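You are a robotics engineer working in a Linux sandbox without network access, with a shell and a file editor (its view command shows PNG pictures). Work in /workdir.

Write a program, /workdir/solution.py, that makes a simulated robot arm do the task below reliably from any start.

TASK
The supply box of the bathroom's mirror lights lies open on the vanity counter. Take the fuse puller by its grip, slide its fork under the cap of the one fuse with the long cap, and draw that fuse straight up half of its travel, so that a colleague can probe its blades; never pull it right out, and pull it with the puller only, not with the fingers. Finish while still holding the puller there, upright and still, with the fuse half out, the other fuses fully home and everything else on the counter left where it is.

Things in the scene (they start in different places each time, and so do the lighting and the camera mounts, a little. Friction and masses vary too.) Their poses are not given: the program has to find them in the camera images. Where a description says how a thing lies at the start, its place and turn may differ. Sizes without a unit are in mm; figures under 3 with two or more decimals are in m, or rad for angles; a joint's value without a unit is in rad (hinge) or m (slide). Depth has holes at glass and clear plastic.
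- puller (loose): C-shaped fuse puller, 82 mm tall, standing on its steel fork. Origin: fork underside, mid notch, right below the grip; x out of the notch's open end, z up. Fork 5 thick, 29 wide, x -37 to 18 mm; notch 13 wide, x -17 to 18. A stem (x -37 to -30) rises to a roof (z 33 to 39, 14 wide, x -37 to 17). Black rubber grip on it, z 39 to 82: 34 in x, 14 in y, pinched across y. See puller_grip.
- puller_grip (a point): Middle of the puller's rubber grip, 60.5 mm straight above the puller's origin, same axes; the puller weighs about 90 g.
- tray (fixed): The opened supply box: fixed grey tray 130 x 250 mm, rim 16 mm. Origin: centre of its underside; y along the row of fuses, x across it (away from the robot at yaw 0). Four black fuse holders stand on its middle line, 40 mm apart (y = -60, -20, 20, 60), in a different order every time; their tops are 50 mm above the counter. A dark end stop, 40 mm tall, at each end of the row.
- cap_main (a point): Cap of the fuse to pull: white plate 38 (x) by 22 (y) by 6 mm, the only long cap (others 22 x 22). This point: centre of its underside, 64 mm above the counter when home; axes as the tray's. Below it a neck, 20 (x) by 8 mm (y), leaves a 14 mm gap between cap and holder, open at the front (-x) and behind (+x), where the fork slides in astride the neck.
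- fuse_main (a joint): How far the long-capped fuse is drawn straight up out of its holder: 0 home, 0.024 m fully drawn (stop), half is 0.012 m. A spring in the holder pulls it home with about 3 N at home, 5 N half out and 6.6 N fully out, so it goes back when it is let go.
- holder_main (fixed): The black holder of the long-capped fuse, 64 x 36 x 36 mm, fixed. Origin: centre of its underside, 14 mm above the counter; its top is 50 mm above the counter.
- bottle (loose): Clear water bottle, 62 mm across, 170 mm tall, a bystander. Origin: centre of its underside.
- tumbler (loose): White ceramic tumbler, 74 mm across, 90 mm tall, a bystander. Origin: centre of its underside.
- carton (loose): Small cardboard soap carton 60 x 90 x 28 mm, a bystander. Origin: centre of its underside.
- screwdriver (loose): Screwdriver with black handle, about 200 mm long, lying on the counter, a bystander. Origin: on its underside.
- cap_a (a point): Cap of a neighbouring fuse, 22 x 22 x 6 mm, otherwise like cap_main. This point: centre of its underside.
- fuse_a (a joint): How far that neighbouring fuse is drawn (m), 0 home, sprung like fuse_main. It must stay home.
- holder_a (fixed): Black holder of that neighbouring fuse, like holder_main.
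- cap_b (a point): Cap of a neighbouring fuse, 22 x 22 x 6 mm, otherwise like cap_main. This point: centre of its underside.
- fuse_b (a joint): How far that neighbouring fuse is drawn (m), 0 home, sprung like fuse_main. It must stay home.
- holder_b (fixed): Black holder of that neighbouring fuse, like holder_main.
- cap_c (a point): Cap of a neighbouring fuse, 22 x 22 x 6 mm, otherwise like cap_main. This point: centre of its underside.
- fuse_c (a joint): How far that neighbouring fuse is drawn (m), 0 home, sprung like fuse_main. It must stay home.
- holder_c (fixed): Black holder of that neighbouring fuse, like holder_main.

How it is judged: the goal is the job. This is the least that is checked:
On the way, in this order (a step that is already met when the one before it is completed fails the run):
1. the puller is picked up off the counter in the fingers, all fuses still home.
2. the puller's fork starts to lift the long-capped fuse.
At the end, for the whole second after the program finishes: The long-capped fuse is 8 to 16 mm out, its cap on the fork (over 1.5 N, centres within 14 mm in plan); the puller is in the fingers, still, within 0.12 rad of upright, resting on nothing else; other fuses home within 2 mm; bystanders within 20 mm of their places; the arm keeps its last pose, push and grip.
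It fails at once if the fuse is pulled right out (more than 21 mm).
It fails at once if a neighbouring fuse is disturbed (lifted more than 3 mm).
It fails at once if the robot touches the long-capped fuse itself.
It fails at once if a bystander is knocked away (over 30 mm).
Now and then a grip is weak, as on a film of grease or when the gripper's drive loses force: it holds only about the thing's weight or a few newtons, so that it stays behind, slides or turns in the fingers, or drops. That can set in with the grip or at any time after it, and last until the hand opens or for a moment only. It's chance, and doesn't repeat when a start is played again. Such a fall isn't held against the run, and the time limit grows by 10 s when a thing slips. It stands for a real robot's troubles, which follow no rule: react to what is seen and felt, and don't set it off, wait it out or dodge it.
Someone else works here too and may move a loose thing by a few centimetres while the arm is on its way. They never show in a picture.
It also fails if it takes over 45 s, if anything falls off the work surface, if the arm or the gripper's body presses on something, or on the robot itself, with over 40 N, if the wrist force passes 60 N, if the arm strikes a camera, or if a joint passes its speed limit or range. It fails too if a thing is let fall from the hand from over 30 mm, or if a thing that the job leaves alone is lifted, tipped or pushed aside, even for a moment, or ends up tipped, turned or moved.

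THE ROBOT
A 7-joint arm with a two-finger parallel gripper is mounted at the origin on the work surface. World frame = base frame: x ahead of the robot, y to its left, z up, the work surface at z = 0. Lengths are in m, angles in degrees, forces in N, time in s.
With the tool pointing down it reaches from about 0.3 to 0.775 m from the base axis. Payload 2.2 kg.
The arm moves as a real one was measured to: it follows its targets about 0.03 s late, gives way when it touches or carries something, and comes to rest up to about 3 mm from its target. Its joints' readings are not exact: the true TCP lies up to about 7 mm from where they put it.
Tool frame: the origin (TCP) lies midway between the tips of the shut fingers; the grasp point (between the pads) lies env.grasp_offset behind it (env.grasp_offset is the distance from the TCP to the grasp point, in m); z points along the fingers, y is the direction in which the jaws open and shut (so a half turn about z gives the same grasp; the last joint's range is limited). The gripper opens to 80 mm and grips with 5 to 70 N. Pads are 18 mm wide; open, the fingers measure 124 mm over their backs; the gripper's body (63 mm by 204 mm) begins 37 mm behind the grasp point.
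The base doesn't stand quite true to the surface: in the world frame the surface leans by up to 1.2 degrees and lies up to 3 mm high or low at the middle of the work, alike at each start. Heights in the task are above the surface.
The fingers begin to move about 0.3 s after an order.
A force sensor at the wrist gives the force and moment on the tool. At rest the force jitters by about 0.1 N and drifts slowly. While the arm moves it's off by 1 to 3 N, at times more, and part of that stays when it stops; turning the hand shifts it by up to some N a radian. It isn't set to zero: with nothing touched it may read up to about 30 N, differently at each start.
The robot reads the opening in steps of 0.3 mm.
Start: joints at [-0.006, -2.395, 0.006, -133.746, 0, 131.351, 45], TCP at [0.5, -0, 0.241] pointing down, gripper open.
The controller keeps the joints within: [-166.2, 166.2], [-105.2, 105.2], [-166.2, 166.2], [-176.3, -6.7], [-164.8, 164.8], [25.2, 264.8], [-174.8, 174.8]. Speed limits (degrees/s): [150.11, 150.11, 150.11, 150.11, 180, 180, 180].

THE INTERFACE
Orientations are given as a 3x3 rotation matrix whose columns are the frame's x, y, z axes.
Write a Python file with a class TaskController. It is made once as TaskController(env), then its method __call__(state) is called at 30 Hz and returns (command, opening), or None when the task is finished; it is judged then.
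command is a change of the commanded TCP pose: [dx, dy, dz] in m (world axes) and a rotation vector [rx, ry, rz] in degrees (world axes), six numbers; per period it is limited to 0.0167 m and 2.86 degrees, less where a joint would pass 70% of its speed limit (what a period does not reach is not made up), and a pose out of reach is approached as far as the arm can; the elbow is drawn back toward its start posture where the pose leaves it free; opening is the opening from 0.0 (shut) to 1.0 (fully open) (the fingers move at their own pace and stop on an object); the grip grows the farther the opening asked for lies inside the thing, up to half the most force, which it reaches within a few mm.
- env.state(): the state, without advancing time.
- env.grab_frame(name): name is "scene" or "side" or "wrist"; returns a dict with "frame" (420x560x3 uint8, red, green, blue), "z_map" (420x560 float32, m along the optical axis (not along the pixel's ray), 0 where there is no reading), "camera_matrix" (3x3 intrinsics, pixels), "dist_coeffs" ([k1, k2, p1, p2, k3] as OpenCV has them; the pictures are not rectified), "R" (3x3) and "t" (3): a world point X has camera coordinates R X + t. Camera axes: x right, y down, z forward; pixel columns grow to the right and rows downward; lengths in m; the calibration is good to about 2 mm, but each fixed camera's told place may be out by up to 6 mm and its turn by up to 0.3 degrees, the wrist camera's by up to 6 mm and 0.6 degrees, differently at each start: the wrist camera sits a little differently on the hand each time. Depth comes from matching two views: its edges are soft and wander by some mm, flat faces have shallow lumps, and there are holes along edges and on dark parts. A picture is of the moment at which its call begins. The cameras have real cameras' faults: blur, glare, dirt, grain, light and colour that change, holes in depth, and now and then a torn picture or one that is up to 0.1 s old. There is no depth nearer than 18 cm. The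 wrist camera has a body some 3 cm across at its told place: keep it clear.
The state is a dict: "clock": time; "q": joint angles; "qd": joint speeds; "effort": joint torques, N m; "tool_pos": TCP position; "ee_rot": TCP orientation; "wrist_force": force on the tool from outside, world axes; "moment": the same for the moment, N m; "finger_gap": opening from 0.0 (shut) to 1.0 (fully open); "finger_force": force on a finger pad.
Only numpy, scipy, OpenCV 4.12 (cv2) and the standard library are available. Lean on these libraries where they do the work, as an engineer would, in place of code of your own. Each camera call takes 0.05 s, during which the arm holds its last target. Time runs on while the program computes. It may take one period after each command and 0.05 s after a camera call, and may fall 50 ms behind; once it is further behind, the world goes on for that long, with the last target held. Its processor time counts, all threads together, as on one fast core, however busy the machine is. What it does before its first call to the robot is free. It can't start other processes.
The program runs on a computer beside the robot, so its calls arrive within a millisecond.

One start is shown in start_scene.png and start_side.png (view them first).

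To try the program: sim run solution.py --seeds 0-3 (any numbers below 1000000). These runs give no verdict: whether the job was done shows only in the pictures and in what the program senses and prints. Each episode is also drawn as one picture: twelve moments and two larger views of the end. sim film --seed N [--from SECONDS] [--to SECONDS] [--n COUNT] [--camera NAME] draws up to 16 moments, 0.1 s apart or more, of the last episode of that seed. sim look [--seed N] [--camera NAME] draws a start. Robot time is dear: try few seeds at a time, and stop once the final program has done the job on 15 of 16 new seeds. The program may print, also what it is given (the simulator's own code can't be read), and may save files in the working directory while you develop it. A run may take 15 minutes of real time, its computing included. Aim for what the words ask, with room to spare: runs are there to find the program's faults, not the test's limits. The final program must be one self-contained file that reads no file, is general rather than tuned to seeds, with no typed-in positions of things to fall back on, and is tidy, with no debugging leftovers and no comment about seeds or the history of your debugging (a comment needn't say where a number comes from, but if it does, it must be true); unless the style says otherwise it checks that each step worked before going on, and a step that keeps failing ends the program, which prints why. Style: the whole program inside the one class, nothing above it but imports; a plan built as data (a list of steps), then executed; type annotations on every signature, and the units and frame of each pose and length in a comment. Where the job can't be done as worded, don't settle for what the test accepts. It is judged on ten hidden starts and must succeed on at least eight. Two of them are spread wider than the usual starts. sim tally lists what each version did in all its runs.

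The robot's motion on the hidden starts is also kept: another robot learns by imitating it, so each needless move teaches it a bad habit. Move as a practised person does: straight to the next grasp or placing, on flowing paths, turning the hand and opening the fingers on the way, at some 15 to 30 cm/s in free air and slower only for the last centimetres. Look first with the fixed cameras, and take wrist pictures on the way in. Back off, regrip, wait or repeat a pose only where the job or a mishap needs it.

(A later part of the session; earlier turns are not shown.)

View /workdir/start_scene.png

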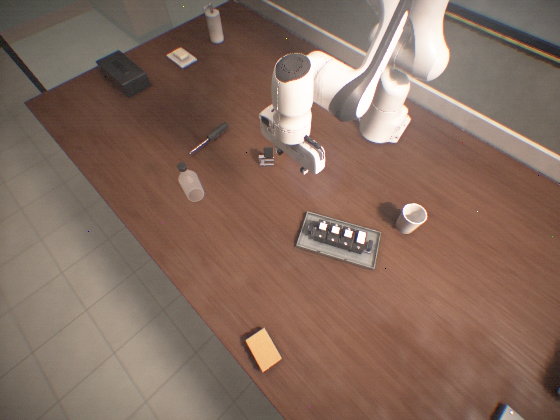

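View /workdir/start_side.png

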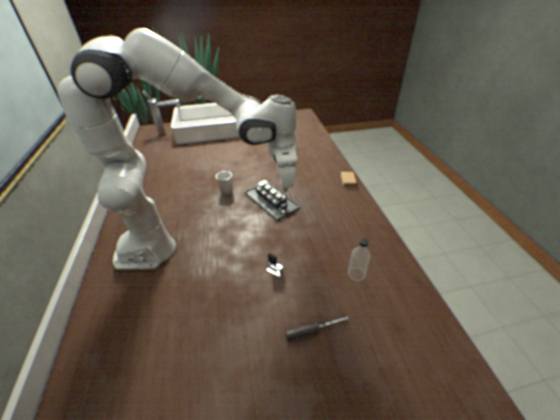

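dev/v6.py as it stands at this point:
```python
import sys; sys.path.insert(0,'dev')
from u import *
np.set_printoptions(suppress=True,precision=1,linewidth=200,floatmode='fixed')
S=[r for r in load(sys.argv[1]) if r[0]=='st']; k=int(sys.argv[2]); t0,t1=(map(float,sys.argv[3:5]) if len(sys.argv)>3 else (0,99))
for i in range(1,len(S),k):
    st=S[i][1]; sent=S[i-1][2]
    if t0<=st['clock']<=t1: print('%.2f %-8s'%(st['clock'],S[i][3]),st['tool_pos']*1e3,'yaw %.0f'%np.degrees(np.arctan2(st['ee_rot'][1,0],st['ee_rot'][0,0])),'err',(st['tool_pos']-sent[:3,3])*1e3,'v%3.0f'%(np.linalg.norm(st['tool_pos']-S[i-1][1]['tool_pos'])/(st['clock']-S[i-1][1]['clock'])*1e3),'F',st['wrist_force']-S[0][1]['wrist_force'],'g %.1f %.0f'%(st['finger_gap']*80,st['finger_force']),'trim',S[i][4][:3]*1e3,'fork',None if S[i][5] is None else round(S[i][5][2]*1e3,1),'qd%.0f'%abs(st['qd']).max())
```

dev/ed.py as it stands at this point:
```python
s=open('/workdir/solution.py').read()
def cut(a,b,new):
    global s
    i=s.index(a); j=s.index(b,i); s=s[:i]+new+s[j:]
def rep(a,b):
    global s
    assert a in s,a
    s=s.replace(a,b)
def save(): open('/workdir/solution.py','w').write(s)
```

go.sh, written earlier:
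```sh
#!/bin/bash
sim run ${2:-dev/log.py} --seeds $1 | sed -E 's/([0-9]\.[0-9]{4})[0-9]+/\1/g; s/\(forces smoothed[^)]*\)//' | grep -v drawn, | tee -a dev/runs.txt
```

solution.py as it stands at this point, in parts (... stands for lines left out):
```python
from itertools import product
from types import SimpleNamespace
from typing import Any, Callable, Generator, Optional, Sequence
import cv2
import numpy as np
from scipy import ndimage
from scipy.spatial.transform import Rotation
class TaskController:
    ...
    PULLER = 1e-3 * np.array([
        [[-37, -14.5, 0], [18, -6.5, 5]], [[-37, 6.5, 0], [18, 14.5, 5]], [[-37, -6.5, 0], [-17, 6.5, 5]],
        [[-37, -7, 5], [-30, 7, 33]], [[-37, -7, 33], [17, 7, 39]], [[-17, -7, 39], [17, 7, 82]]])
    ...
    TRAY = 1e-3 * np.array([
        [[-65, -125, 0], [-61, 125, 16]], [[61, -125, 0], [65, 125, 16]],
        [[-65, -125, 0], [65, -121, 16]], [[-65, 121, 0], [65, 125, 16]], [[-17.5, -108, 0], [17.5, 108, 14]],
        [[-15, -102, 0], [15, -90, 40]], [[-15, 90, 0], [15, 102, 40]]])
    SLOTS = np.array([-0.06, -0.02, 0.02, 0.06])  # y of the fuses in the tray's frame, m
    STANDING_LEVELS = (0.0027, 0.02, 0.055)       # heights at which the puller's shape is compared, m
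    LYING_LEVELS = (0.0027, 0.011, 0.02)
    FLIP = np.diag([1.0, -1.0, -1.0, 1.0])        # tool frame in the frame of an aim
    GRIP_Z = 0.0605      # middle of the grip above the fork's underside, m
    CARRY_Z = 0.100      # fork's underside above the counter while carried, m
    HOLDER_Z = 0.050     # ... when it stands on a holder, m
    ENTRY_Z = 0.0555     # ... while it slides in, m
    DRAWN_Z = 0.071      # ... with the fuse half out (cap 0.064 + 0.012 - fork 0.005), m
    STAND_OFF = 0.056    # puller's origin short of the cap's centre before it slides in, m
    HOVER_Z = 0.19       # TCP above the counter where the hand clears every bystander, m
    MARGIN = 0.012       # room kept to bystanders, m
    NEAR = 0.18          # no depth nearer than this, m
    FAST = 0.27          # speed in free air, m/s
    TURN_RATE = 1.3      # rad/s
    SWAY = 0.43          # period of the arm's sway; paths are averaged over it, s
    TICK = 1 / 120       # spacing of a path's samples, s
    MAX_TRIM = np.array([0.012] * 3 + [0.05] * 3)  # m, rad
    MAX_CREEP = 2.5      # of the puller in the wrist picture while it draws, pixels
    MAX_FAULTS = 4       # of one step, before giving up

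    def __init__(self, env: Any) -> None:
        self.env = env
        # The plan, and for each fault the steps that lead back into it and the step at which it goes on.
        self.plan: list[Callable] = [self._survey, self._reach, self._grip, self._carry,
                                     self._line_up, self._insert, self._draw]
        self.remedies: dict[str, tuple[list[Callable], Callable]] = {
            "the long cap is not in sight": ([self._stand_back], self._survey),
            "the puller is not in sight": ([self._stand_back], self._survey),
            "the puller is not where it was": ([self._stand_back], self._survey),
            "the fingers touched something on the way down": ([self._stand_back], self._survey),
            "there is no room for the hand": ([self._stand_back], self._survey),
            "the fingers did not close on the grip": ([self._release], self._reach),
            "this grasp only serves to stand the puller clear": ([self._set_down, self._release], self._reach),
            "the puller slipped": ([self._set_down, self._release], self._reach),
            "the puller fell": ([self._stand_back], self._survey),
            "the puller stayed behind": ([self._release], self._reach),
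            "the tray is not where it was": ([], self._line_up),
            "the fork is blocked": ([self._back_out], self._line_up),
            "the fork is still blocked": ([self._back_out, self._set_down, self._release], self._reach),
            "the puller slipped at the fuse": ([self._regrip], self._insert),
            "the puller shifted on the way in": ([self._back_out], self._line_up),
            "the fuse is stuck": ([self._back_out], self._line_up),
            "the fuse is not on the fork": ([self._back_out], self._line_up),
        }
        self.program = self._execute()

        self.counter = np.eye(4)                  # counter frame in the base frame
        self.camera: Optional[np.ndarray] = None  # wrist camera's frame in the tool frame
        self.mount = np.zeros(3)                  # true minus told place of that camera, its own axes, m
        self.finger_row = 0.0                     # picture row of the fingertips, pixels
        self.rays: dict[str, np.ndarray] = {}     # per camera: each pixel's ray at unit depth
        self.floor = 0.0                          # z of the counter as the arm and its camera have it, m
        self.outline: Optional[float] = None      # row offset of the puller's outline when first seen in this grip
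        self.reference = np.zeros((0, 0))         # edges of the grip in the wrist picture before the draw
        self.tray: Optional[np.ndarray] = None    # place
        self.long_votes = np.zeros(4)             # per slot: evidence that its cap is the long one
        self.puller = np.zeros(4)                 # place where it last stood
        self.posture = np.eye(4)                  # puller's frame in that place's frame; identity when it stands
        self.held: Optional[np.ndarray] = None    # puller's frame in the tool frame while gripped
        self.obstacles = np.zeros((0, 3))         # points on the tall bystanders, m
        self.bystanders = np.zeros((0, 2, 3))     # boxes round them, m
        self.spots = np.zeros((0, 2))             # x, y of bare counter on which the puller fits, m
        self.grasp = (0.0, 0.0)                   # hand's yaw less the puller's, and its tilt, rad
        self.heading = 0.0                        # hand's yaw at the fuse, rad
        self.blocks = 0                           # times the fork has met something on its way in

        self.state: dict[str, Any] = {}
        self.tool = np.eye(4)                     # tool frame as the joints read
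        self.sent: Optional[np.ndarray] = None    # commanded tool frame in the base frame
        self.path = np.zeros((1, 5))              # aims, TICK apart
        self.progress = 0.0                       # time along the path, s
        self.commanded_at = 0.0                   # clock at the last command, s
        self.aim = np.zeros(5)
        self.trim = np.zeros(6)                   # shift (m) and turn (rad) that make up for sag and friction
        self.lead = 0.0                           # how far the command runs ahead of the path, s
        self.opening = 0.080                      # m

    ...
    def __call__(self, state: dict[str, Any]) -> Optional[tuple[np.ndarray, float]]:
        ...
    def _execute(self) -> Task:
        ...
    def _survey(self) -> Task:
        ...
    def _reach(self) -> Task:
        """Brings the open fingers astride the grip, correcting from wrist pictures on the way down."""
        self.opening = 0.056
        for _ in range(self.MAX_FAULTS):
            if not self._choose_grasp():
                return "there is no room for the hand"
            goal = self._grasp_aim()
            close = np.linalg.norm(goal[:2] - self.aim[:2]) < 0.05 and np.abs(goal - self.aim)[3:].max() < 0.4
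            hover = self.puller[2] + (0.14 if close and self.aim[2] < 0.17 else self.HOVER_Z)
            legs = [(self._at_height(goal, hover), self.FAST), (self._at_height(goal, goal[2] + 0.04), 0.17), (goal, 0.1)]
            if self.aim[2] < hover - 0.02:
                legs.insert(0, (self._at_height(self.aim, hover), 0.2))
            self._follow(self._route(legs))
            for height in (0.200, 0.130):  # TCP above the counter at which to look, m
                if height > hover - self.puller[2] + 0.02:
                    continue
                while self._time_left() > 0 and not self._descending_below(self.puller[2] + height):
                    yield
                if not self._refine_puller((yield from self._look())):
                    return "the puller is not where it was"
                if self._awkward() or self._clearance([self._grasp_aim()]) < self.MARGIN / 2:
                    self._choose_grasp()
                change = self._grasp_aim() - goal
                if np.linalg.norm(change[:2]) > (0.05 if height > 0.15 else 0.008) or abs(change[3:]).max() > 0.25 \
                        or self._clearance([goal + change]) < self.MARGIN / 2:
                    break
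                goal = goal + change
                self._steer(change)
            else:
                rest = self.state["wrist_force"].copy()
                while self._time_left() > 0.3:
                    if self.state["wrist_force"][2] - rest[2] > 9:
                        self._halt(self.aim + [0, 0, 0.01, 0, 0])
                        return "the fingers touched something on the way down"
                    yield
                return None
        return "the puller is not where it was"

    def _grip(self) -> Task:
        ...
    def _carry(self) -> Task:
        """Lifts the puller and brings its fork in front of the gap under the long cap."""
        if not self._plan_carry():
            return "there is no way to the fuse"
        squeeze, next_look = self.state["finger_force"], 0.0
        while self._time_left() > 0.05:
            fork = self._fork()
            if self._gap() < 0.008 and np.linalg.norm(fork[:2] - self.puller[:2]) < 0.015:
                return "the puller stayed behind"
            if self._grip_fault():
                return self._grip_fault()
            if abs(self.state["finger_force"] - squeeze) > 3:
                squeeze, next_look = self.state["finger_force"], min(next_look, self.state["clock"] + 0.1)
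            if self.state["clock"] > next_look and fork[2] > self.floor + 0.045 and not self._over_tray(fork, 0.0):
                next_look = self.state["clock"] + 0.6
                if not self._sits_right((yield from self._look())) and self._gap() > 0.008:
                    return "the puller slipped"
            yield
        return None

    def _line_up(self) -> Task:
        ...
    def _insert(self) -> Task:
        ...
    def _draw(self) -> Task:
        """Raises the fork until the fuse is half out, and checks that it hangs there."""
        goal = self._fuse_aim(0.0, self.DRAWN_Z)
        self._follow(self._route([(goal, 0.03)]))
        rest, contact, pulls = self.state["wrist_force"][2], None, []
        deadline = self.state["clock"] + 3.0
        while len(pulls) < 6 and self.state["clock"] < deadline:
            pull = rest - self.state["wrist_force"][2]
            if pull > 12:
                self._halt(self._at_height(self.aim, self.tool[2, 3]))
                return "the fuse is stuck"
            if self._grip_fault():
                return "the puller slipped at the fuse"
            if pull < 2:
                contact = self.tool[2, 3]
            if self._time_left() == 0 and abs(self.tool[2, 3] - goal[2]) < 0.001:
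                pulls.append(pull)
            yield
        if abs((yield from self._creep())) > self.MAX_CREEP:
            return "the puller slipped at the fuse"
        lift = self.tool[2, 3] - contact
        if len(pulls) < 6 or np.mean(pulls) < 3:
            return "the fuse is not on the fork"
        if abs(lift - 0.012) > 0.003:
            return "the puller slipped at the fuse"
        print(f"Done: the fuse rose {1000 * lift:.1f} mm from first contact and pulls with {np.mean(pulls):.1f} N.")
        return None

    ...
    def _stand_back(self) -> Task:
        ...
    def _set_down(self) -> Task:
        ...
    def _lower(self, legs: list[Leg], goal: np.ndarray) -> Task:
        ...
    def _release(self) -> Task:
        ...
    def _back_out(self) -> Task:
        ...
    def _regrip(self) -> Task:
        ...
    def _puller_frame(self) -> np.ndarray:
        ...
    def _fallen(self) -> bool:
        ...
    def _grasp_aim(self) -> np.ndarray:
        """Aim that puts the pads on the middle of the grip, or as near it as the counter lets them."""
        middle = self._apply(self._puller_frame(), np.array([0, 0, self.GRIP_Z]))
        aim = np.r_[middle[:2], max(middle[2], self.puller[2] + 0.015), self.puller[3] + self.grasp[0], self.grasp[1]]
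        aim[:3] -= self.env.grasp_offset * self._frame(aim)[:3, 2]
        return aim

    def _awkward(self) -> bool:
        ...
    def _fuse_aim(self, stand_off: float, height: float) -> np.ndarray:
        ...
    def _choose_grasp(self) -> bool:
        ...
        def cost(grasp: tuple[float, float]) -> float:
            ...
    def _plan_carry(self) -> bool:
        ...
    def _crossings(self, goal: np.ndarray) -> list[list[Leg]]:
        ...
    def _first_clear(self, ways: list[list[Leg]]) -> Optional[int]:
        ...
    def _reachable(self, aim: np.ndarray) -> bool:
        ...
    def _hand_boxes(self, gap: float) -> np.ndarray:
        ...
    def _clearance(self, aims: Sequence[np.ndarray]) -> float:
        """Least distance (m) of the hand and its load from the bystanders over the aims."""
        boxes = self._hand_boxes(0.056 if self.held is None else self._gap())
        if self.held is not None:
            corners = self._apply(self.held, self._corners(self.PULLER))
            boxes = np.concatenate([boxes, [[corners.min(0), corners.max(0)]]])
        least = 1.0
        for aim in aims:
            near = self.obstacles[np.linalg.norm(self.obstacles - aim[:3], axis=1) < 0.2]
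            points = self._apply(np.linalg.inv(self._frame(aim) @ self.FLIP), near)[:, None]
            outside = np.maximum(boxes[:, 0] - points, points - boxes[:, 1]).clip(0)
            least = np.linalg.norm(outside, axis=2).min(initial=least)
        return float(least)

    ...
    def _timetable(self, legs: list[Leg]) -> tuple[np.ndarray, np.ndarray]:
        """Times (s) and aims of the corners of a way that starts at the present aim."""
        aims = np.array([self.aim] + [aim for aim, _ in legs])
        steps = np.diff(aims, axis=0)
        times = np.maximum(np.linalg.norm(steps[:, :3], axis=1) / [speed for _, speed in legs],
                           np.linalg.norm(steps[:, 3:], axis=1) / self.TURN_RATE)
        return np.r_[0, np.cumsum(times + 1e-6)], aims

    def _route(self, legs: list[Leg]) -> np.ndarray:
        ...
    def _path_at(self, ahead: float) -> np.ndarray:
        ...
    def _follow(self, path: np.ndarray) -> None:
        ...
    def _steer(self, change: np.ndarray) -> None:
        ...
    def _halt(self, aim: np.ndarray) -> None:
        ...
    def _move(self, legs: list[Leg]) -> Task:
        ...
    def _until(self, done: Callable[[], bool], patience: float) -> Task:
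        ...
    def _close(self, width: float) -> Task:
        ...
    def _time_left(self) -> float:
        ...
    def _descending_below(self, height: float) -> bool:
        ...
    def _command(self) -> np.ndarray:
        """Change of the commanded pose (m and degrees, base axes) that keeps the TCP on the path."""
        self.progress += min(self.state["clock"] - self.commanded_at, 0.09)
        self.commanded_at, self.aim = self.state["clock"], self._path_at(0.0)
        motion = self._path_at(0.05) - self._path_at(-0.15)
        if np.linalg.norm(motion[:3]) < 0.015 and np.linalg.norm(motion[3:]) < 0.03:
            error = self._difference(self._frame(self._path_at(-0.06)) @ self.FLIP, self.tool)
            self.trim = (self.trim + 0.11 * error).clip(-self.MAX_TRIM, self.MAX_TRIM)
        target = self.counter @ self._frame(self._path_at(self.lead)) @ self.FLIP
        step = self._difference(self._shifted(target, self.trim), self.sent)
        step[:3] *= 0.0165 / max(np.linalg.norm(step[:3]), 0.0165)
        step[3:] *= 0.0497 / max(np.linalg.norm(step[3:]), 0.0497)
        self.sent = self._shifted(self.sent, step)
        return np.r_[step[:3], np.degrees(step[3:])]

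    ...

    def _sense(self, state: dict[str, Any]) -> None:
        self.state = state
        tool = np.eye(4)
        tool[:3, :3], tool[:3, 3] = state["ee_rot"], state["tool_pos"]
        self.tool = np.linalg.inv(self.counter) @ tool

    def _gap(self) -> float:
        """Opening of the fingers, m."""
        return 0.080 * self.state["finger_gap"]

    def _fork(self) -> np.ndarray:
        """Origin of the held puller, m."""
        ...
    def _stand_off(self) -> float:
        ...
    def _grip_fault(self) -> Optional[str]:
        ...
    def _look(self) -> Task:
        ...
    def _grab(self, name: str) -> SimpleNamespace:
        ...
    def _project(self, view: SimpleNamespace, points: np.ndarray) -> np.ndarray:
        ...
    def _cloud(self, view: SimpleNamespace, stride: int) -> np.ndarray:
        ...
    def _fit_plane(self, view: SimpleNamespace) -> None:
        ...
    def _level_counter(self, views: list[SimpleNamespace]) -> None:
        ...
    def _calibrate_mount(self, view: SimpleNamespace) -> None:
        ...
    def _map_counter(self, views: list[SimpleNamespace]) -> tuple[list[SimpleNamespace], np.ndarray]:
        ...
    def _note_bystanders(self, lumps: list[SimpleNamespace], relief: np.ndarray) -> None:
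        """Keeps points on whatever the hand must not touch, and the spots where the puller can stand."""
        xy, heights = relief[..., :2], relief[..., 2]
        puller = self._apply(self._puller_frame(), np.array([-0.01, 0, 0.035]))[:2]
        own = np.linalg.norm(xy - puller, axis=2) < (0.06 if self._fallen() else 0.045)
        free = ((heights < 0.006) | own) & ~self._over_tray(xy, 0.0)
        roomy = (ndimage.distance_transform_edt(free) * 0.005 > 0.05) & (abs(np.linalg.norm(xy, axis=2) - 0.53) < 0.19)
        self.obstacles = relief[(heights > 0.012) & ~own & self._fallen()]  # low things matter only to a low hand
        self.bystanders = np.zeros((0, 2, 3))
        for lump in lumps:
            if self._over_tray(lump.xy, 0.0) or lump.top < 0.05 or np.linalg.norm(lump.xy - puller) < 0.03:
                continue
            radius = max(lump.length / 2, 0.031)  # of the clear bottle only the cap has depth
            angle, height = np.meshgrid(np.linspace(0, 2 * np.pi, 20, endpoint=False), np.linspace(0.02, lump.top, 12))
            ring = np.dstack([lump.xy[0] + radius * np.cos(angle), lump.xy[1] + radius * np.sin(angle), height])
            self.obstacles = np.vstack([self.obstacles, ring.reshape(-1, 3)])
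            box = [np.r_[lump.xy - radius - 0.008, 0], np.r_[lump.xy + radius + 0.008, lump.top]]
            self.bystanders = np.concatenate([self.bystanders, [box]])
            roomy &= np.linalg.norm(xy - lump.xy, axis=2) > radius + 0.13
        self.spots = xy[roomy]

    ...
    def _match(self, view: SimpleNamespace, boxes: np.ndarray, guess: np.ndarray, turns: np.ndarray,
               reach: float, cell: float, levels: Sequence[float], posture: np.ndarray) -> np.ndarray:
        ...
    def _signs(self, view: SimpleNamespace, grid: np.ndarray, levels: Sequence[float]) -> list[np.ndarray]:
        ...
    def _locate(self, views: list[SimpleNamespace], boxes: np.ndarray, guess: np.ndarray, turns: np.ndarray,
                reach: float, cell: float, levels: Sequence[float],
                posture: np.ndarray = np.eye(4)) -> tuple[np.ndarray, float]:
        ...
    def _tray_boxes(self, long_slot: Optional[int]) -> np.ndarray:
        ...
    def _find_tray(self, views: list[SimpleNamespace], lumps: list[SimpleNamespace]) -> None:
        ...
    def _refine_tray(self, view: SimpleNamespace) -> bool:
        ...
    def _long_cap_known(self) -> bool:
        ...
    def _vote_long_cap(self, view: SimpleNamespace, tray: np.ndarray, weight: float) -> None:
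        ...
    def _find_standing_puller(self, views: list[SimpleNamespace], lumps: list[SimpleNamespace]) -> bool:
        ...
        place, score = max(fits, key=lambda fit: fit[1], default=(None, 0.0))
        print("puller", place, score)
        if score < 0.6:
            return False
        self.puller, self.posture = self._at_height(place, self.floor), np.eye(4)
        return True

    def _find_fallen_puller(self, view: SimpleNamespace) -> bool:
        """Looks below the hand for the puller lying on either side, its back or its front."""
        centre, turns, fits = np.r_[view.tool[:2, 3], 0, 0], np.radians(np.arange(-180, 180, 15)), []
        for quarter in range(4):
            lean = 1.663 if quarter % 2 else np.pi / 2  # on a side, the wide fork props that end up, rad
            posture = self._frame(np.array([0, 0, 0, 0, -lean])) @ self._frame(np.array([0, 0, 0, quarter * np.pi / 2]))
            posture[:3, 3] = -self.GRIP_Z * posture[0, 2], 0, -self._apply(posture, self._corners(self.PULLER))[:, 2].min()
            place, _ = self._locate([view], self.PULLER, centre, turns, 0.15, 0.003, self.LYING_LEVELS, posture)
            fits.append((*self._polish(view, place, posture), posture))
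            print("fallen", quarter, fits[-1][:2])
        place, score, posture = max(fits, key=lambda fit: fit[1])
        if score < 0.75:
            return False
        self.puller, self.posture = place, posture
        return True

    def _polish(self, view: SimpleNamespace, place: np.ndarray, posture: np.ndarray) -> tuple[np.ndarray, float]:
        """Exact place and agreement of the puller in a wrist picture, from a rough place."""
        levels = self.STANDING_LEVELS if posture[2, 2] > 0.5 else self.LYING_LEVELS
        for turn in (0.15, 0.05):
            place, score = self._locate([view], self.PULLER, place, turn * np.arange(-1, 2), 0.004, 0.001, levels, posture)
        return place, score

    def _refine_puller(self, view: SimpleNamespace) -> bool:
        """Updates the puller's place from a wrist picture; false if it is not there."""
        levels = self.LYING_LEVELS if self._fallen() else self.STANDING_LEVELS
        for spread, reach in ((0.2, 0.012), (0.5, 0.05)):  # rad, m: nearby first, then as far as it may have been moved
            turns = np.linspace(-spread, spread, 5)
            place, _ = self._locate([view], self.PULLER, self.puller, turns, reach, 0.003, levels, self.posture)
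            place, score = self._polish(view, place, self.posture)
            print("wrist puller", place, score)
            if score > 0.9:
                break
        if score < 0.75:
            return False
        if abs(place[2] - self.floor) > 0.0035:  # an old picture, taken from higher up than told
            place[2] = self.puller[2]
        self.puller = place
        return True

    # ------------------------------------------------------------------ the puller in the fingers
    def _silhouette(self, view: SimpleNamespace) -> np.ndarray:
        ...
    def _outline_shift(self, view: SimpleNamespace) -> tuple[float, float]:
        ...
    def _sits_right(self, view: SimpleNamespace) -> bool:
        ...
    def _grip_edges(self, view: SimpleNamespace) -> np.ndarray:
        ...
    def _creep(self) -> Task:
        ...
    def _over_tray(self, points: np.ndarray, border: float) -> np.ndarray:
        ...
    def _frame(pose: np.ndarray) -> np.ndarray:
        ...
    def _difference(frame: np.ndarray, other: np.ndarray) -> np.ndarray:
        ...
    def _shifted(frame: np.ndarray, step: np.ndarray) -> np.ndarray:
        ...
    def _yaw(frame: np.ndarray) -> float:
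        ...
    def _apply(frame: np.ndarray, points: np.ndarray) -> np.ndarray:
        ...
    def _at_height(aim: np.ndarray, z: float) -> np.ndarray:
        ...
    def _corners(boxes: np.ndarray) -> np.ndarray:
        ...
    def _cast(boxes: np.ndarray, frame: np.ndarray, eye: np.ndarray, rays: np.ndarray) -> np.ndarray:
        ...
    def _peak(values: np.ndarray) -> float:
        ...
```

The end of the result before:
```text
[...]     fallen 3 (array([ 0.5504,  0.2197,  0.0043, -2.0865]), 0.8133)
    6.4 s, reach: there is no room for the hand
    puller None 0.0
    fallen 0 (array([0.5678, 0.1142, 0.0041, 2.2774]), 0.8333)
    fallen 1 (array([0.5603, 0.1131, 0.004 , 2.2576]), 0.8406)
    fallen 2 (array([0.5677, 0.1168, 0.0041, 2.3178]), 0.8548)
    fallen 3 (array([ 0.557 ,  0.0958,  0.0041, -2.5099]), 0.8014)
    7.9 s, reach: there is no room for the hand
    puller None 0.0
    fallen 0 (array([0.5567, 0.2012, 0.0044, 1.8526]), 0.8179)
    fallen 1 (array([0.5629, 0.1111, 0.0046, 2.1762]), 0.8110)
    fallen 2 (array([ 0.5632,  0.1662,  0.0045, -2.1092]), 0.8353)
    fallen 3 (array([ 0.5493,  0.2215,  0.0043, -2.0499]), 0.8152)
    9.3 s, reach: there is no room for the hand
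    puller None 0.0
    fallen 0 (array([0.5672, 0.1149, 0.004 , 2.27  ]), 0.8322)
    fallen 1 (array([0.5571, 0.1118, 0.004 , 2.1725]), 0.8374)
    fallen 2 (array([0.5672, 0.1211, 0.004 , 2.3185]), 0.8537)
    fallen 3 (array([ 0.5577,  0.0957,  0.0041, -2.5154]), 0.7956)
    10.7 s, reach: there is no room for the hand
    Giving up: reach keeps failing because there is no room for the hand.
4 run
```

```bash
cd /workdir; sim film --seed 5 --from 11.6 --to 16.6 --n 12 --camera wrist; python3 dev/v6.py r26822997 3 10.5 13.2
```

```text
picture: /workdir/pics/part_1_5.png
10.56 _reach   [ 480.8 -110.7  187.7] yaw -93 err [ 1.6 -0.7  7.9] v123 F [ 1.6 -0.0  0.1] g 55.9 0 trim [-0.5 -0.5 -0.6] fork None qd37
10.66 _reach   [ 484.7 -110.0  174.4] yaw -95 err [ 5.7 -0.4  8.2] v127 F [ 3.5  0.2 -2.3] g 55.9 0 trim [-0.5 -0.5 -0.6] fork None qd106
10.76 _reach   [ 483.8 -109.4  165.7] yaw -95 err [ 4.6 -0.2 16.2] v 78 F [ 2.7  0.2 -0.7] g 55.9 0 trim [-0.5 -0.5 -0.6] fork None qd108
10.86 _reach   [ 482.8 -106.1  155.7] yaw -95 err [ 3.6  2.9 23.3] v130 F [2.1 1.5 0.4] g 55.9 0 trim [-0.5 -0.5 -0.6] fork None qd103
11.01 _reach   [ 482.1 -106.0  131.7] yaw -95 err [ 2.6  2.5 24.8] v141 F [ 2.0  1.1 -0.8] g 55.9 0 trim [-0.5 -0.5 -0.6] fork None qd54
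11.11 _reach   [ 482.8 -107.8  116.7] yaw -95 err [ 3.3  0.2 26.7] v161 F [ 2.6  0.2 -0.1] g 55.9 0 trim [-0.5 -0.5 -0.6] fork None qd51
11.21 _reach   [ 482.3 -106.6   98.8] yaw -95 err [ 2.6  1.1 25.2] v185 F [ 2.3  0.1 -1.5] g 55.9 0 trim [-0.5 -0.5 -0.6] fork None qd32
11.31 _reach   [ 482.2 -105.0   82.5] yaw -94 err [ 2.4  2.3 23.5] v149 F [ 2.0  1.6 -1.8] g 55.9 0 trim [-0.5 -0.5 -0.6] fork None qd27
11.41 _reach   [ 482.9 -105.5   69.8] yaw -95 err [ 3.0  1.7 23.8] v118 F [ 2.2  0.7 -0.7] g 55.9 0 trim [-0.5 -0.5 -0.6] fork None qd22
11.51 _reach   [ 483.0 -106.1   58.7] yaw -95 err [ 3.1  0.9 24.0] v109 F [ 2.0  0.3 -1.1] g 55.9 0 trim [-0.5 -0.5 -0.6] fork None qd20
11.61 _reach   [ 482.8 -105.9   48.4] yaw -95 err [ 2.9  1.0 22.7] v 96 F [ 2.6  1.0 -0.8] g 55.9 0 trim [-0.5 -0.5 -0.6] fork None qd17
11.71 _grip    [ 481.3 -107.6   40.3] yaw -97 err [ 1.4 -0.7 21.2] v 98 F [1.5 0.8 0.4] g 55.9 0 trim [-1.3 -0.7 -7.2] fork None qd65
11.81 _grip    [ 482.4 -110.6   29.9] yaw -99 err [ 2.5 -3.8 15.0] v133 F [ 2.2 -3.1 -0.3] g 55.9 0 trim [ -1.8   0.4 -12.0] fork None qd55
11.91 _grip    [ 483.3 -100.5   17.1] yaw -99 err [3.3 6.4 4.1] v149 F [ 2.6  2.1 -4.1] g 55.9 0 trim [ -3.0  -0.5 -12.0] fork None qd26
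12.01 _grip    [ 481.0 -100.5   18.3] yaw -100 err [1.1 6.4 5.5] v 87 F [ 1.7  2.6 -1.9] g 55.9 0 trim [ -3.5  -3.1 -12.0] fork None qd12
12.11 _grip    [ 482.1 -109.9   24.4] yaw -101 err [ 2.2 -3.1 11.5] v 97 F [ 3.4 -1.1  0.9] g 49.8 0 trim [ -4.1  -3.1 -12.0] fork None qd9
12.21 _grip    [ 481.2 -112.0   24.1] yaw -101 err [ 1.2 -5.1 11.2] v 28 F [ 2.4 -1.4 -0.2] g 40.3 0 trim [ -4.7  -1.4 -12.0] fork None qd3
12.31 _grip    [ 480.1 -106.9   22.9] yaw -100 err [ 0.2 -0.1 10.0] v 48 F [ 2.2 -0.4  1.0] g 30.5 3 trim [ -4.8  -0.9 -12.0] fork None qd7
12.41 _grip    [ 480.7 -104.4   23.1] yaw -100 err [ 0.8  2.4 10.2] v  8 F [2.7 1.0 0.0] g 20.7 0 trim [ -5.0  -1.5 -12.0] fork None qd1
12.51 _grip    [ 480.5 -105.8   23.5] yaw -101 err [ 0.6  1.0 10.6] v 20 F [2.1 1.1 0.6] g 10.5 1 trim [ -5.3  -2.1 -12.0] fork None qd1
12.61 _grip    [ 480.0 -107.1   23.5] yaw -101 err [ 0.1 -0.3 10.7] v  9 F [2.1 0.9 1.1] g 2.0 1 trim [ -5.4  -2.2 -12.0] fork None qd1
12.71 _grip    [ 480.0 -107.2   23.6] yaw -101 err [ 0.1 -0.3 10.7] v  1 F [1.7 0.4 1.1] g 0.3 1 trim [ -5.4  -2.1 -12.0] fork None qd0
12.81 _grip    [ 480.0 -107.2   23.6] yaw -101 err [ 0.1 -0.3 10.7] v  2 F [1.9 0.6 1.6] g 0.3 1 trim [ -5.4  -2.0 -12.0] fork None qd0
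12.91 _release [ 480.0 -107.2   23.5] yaw -101 err [ 0.1 -0.4 10.7] v  2 F [2.2 0.5 1.0] g 0.3 1 trim [ -5.5  -1.9 -12.0] fork None qd0
13.01 _release [ 480.0 -107.2   23.6] yaw -101 err [ 0.1 -0.3 10.7] v  1 F [2.0 0.4 1.2] g 0.3 1 trim [ -5.5  -1.9 -12.0] fork None qd0
13.11 _release [ 480.0 -107.2   23.6] yaw -101 err [ 0.1 -0.3 10.7] v  1 F [1.8 0.4 1.2] g 0.3 1 trim [ -5.6  -1.8 -12.0] fork None qd0
```

```bash
cd /workdir; python3 - <<'E'
import sys; sys.path.insert(0,'dev')
from ed import *
rep("np.array([0.012] * 3 + [0.05] * 3)","np.array([0.035] * 3 + [1.0] * 3)")
rep("that make up for sag and friction","that make up for sag and lost steps")
cut("        if np.linalg.norm(motion[:3]) < 0.015 and","        target = self.counter",'''        calm = np.repeat([np.linalg.norm(motion[:3]) < 0.015, True], 3) & (np.linalg.norm(motion[3:]) < 0.03)
        self.trim = (self.trim + 0.11 * calm * self._lag()).clip(-self.MAX_TRIM, self.MAX_TRIM)
''')
rep("    def _gap(self)",'''    def _lag(self) -> np.ndarray:
        """Shift (m) and turn (rad) from the tool to where it should be by now."""
        return self._difference(self._frame(self._path_at(-0.06)) @ self.FLIP, self.tool)

    def _gap(self)''')
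rep("                while self._time_left() > 0.3:\n",'''                deadline = self.state["clock"] + self._time_left() + 1.0
                while self._time_left() > 0.3 or np.linalg.norm(self._lag()[:3]) > 0.004 and self.state["clock"] < deadline:
''')
rep('''        times = np.maximum(np.linalg.norm(steps[:, :3], axis=1) / [speed for _, speed in legs],
                           np.linalg.norm(steps[:, 3:], axis=1) / self.TURN_RATE)
''','''        wrist = abs(steps[:, 3] - np.diff(np.arctan2(aims[:, 1], aims[:, 0])))  # turn of the last joint
        turns = np.maximum(np.hypot(steps[:, 3], 1.3 * steps[:, 4]), wrist / 1.2)
        times = np.maximum(np.linalg.norm(steps[:, :3], axis=1) / [speed for _, speed in legs], turns / self.TURN_RATE)
''')
rep("self.puller[2] + 0.015)","self.puller[2] + 0.012)")
rep('''        self.obstacles = relief[(heights > 0.012) & ~own & self._fallen()]  # low things matter only to a low hand
        self.bystanders = np.zeros((0, 2, 3))
''','''        self.clutter = relief[(heights > 0.012) & ~own]
        self.obstacles, self.bystanders = np.zeros((0, 3)), np.zeros((0, 2, 3))
''')
rep("""        self.spots = np.zeros""","""        self.clutter = np.zeros((0, 3))           # points on everything else, in the way of a low hand only, m
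        self.spots = np.zeros""")
rep('''        least = 1.0
        for aim in aims:
            near = self.obstacles[np.linalg.norm(self.obstacles - aim[:3], axis=1) < 0.2]
''','''        low = self._fallen() and self.held is None
        obstacles, least = np.vstack([self.obstacles, self.clutter]) if low else self.obstacles, 1.0
        for aim in aims:
            near = obstacles[np.linalg.norm(obstacles - aim[:3], axis=1) < 0.2]
''')
cut("    def _find_fallen_puller","    def _polish",'''    def _find_fallen_puller(self, view: SimpleNamespace) -> bool:
        """Looks in a wrist picture for the puller lying on the counter on either side, its back or its front."""
        points = self._cloud(view, 2)
        heights = points[:, 2] - points[:, :2] @ view.plane[:2] - view.plane[2]
        points = points[(heights > 0.005) & (heights < 0.06) & ~self._over_tray(points, 0.004)]
        cell, edges = 0.003, np.arange(-0.3, 0.3, 0.003)  # m; about the TCP, m
        filled = np.histogram2d(*(points[:, :2] - view.tool[:2, 3]).T, bins=[edges, edges])[0] > 0
        labels, number = ndimage.label(ndimage.binary_closing(filled), np.ones((3, 3)))
        fits = []
        for label in range(1, number + 1):
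            spots = view.tool[:2, 3] + edges[np.argwhere(labels == label)] + cell / 2
            length = max(cv2.minAreaRect(spots.astype(np.float32))[1])
            if 0.001 < len(spots) * cell ** 2 < 0.0036 and 0.07 < length < 0.115:  # the puller's size, m2 and m
                fits += self._fit_lying(view, spots.mean(0))
        place, score, posture = max(fits, key=lambda fit: fit[1], default=(None, 0.0, None))
        if score < 0.85:
            return False
        self.puller, self.posture = place, posture
        return True

    def _fit_lying(self, view: SimpleNamespace, centre: np.ndarray) -> list[tuple[np.ndarray, float, np.ndarray]]:
        """Place, agreement and posture for each way of lying that puts the puller's bulk at centre (x, y, m)."""
        turns, fits = np.radians(np.arange(-180, 180, 15)), []
        for quarter in range(4):
            lean = 1.663 if quarter % 2 else np.pi / 2  # on a side, the wide fork props that end up, rad
            posture = self._frame(np.array([0, 0, 0, 0, -lean])) @ self._frame(np.array([0, 0, 0, quarter * np.pi / 2]))
            posture[:3, 3] = -self.GRIP_Z * posture[0, 2], 0, -self._apply(posture, self._corners(self.PULLER))[:, 2].min()
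            place, _ = self._locate([view], self.PULLER, np.r_[centre, 0, 0], turns, 0.03, 0.003, self.LYING_LEVELS, posture)
            place, score = self._polish(view, place, posture)
            bulk = self._apply(self._frame(place) @ posture, self.BULK)[:2]
            print("fallen", quarter, place, score, np.linalg.norm(bulk - centre))
            if np.linalg.norm(bulk - centre) < 0.015:
                fits.append((place, score, posture))
        return fits

''')
rep("np.array([-0.01, 0, 0.035])","self.BULK")
rep("    SLOTS =","    BULK = np.array([-0.007, 0.0, 0.04])          # middle of the puller's outline in its frame, m\n    SLOTS =")
rep('''        if self._grip_fault():
                return self._grip_fault()''','''        if self._grip_fault():
                return self._grip_fault()''')
save()
E
echo '{"step":"_carry","after":0.6,"for":0.2,"gap":18}' > dev/fault.json;dev/go.sh 4-7 dev/drop.py | grep -v "printed"
```

```text
seed 4: ran (24.65 s, 1.07 s of it while the program computed)
  peaks : {'wrist_N': 6.54, 'joint_speed': 0.79}
    r26935944
    tray [0.488  0.2306 0.0039 0.2497] 0.9503
    puller [ 0.4469 -0.2586  0.0012 -1.6345] 0.9498
    wrist puller [ 0.452  -0.2554  0.004  -1.5868] 0.9531
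    wrist puller [ 0.4523 -0.2551  0.004  -1.588 ] 0.9654
    outline -0.1923 0.0
       ff 4.64 0 gap 14.6
    4.6 s, carry: the puller slipped
    5.0 s, set_down: the puller fell
    puller None 0.0
    fallen 0 [ 0.4991 -0.1496  0.0036  2.5582] 0.4759 0.0035
    fallen 1 [ 0.502  -0.1496  0.0036  2.9798] 0.9384 0.0021
    fallen 2 [ 0.4962 -0.1488  0.0036  2.2839] 0.4650 0.0074
    fallen 3 [ 0.502  -0.1491  0.0036  2.9324] 0.7120 0.0119
    wrist puller [ 0.5044 -0.1493  0.0034  2.9898] 0.9492
    wrist puller [ 0.5045 -0.1488  0.0033  2.9918] 0.9485
    9.9 s, grip: this grasp only serves to stand the puller clear
       ff 9.88 35 gap 33.2
    wrist puller [ 0.442  -0.1401  0.0021 -1.7053] 0.9522
    wrist puller [ 0.4424 -0.1394  0.0022 -1.7146] 0.9482
    outline 0.1538 -1.0
    outline -0.0769 -1.0
    outline 0.1730 -1.0
    outline 0.3076 0.0
    tray [0.4889 0.2303 0.0042 0.2522] 0.9710
    edge 1.0
    creep -0.1368 0.9948
    Done: the fuse rose 13.6 mm from first contact and pulls with 5.8 N.
seed 5: ran (39.64 s, 2.24 s of it while the program computed)
  peaks : {'wrist_N': 4.71, 'joint_speed': 0.77}
    r26935871
    tray [ 0.5515  0.1589  0.0011 -0.3589] 0.9514
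    puller [ 0.447  -0.2972  0.0012  1.4419] 0.9854
    wrist puller [ 0.4489 -0.2936  0.0012  1.4806] 0.9689
    wrist puller [ 0.4491 -0.2932  0.0012  1.4833] 0.9691
    outline -0.3653 2.0
       ff 4.64 0 gap 14.6
    4.6 s, carry: the puller slipped
    5.0 s, set_down: the puller fell
    puller [ 0.4842 -0.1465  0.0011 -1.8121] 0.7942
    wrist puller [ 0.485  -0.137   0.0009 -1.8306] 0.6161
    wrist puller [ 0.4851 -0.1377  0.0009 -1.8044] 0.6172
    6.7 s, reach: the puller is not where it was
    puller None 0.0
    fallen 0 [ 0.4938 -0.1035  0.001  -1.8239] 0.9253 0.0049
    fallen 1 [ 0.476  -0.1497  0.0011  1.764 ] 0.4588 0.0080
    fallen 2 [ 0.4942 -0.1029  0.001  -1.8293] 0.9807 0.0056
    fallen 3 [ 0.4847 -0.1563  0.0011  0.8338] 0.4473 0.0104
    wrist puller [ 0.4937 -0.1015 -0.0002 -1.8357] 0.9960
    wrist puller [ 0.4935 -0.1002  0.0003 -1.8026] 0.9913
    14.8 s, grip: the fingers did not close on the grip
    wrist puller [ 0.493  -0.0991 -0.0017 -1.8195] 0.9792
    19.7 s, grip: the fingers did not close on the grip
    wrist puller [ 0.4947 -0.0994 -0.0019 -1.8493] 0.9761
    24.7 s, grip: the fingers did not close on the grip
    wrist puller [ 0.5143 -0.0967 -0.0018 -1.6028] 0.3450
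    wrist puller [ 0.5367 -0.0981 -0.0018 -1.5493] 0.3766
    26.3 s, reach: the puller is not where it was
    puller None 0.0
    fallen 0 [ 0.5138 -0.1054 -0.0036 -1.6755] 0.5435 0.0075
    fallen 1 [ 0.515  -0.1063 -0.0037 -1.6707] 0.7270 0.0132
    fallen 2 [ 0.5126 -0.1079 -0.0036 -1.1595] 0.5173 0.0018
    fallen 3 [ 0.5148 -0.106  -0.0036 -1.712 ] 0.9276 0.0014
    wrist puller [ 0.5164 -0.106  -0.0022 -1.7291] 0.9290
    wrist puller [ 0.5169 -0.1055 -0.002  -1.7289] 0.9381
    33.4 s, grip: the fingers did not close on the grip
    wrist puller [ 0.5175 -0.105  -0.0019 -1.7282] 0.8924
    wrist puller [ 0.5175 -0.105  -0.0019 -1.737 ] 0.9109
    38.3 s, grip: the fingers did not close on the grip
    Giving up: grip keeps failing because the fingers did not close on the grip.
seed 6: ran (15.41 s, 3.62 s of it while the program computed)
  peaks : {'wrist_N': 4.55, 'joint_speed': 0.56}
    r26935893
    tray [ 0.4279  0.0348 -0.0002  0.0397] 0.9620
    puller [ 0.6103 -0.1342 -0.0013  2.2458] 0.9884
    wrist puller [ 0.6109 -0.1338  0.0007  2.1941] 0.9620
    wrist puller [ 0.6107 -0.1331  0.0007  2.1965] 0.9629
    outline -0.9038 2.0
       ff 5.08 0 gap 14.6
    5.1 s, carry: the puller slipped
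    5.4 s, set_down: the puller fell
    puller None 0.0
    fallen 0 [ 0.5064  0.0236 -0.0008 -2.6098] 0.5546 0.0355
    fallen 1 [ 0.5197  0.0243 -0.0007 -1.0496] 0.9506 0.0023
    fallen 2 [ 0.4879 -0.0202 -0.0004 -2.9358] 0.6211 0.0631
    fallen 3 [ 0.5153  0.02   -0.0007 -3.1494] 0.6914 0.0295
    6.3 s, reach: there is no room for the hand
    puller None 0.0
    fallen 0 [ 0.5136  0.0354  0.0002 -3.0212] 0.5792 0.0460
    fallen 1 [ 0.5202  0.0244  0.0003 -1.0425] 0.9378 0.0032
    fallen 2 [ 0.487   0.0299  0.0001 -2.9011] 0.6123 0.0635
    fallen 3 [0.5153 0.0227 0.0003 3.0798] 0.6697 0.0353
    8.2 s, reach: there is no room for the hand
    puller None 0.0
    fallen 0 [ 0.5062  0.0237 -0.0007 -2.6116] 0.5460 0.0357
    fallen 1 [ 0.5198  0.0244 -0.0007 -1.052 ] 0.9441 0.0023
    fallen 2 [ 0.4881 -0.0203 -0.0004 -2.9293] 0.6170 0.0630
    fallen 3 [ 0.5223  0.0189 -0.0006  2.0963] 0.7277 0.0325
    9.9 s, reach: there is no room for the hand
    puller None 0.0
    fallen 0 [ 0.5141  0.0358  0.0002 -3.082 ] 0.5794 0.0472
    fallen 1 [ 0.5201  0.0248  0.0003 -1.0436] 0.9463 0.0038
    fallen 2 [ 0.4875  0.0303  0.0001 -2.9831] 0.6095 0.0644
    fallen 3 [0.5152 0.0232 0.0003 3.0798] 0.6655 0.0359
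    11.7 s, reach: there is no room for the hand
    puller None 0.0
    fallen 0 [ 0.506   0.0237 -0.0007 -2.6146] 0.5455 0.0355
    fallen 1 [ 0.5197  0.0244 -0.0007 -1.0531] 0.9427 0.0026
    fallen 2 [ 0.4882 -0.0202 -0.0004 -2.9304] 0.6193 0.0626
    fallen 3 [ 0.5221  0.019  -0.0006  2.1335] 0.7302 0.0320
    13.6 s, reach: there is no room for the hand
    Giving up: reach keeps failing because there is no room for the hand.
seed 7: ran (34.72 s, 1.83 s of it while the program computed)
  peaks : {'wrist_N': 5.05, 'joint_speed': 0.78}
    r26935784
    tray [0.5461 0.1717 0.0039 0.1148] 0.9581
    puller [ 0.5232 -0.1123 -0.0021 -2.7804] 0.9444
    wrist puller [ 0.53   -0.1093  0.0043 -2.8419] 0.9690
    wrist puller [ 0.5303 -0.1089  0.0043 -2.8492] 0.9753
    outline -1.3461 -1.0
       ff 3.82 0 gap 14.6
    3.8 s, carry: the puller slipped
    4.2 s, set_down: the puller fell
    puller [ 0.5207 -0.0139 -0.0021  0.0466] 0.6883
    wrist puller [ 0.5273 -0.0117  0.0042  0.033 ] 0.6273
    wrist puller [ 0.5272 -0.0116  0.0042  0.0339] 0.6240
    5.8 s, reach: the puller is not where it was
    puller [ 0.5196 -0.015  -0.0022 -0.0108] 0.6657
    wrist puller [ 0.5277 -0.0116  0.0042  0.0001] 0.6397
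    wrist puller [ 0.5278 -0.0114  0.0042 -0.0006] 0.6475
    7.2 s, reach: the puller is not where it was
    puller None 0.0
    fallen 0 [ 0.4838 -0.012   0.0042  0.0079] 0.8198 0.0055
    fallen 1 [ 0.4772 -0.0101  0.0042  0.6579] 0.4230 0.0139
    fallen 2 [ 0.4843 -0.0114  0.0042  0.0036] 0.9753 0.0049
    fallen 3 [ 0.4789 -0.0091  0.0042 -0.3988] 0.4306 0.0092
    wrist puller [ 0.4839 -0.0105  0.0038 -0.0025] 0.9849
    wrist puller [ 0.4825 -0.0097  0.002  -0.0016] 0.9965
    13.7 s, grip: the fingers did not close on the grip
    wrist puller [ 0.4817 -0.0094  0.0011 -0.0089] 0.9883
    18.6 s, grip: the fingers did not close on the grip
    wrist puller [ 0.4817 -0.0092  0.0011 -0.0081] 0.9854
    23.6 s, grip: the fingers did not close on the grip
    wrist puller [ 0.4815 -0.0093  0.0012 -0.0058] 0.9942
    28.5 s, grip: the fingers did not close on the grip
    wrist puller [ 0.4817 -0.0096  0.0013  0.0111] 0.9882
    33.4 s, grip: the fingers did not close on the grip
    Giving up: grip keeps failing because the fingers did not close on the grip.
4 run
```

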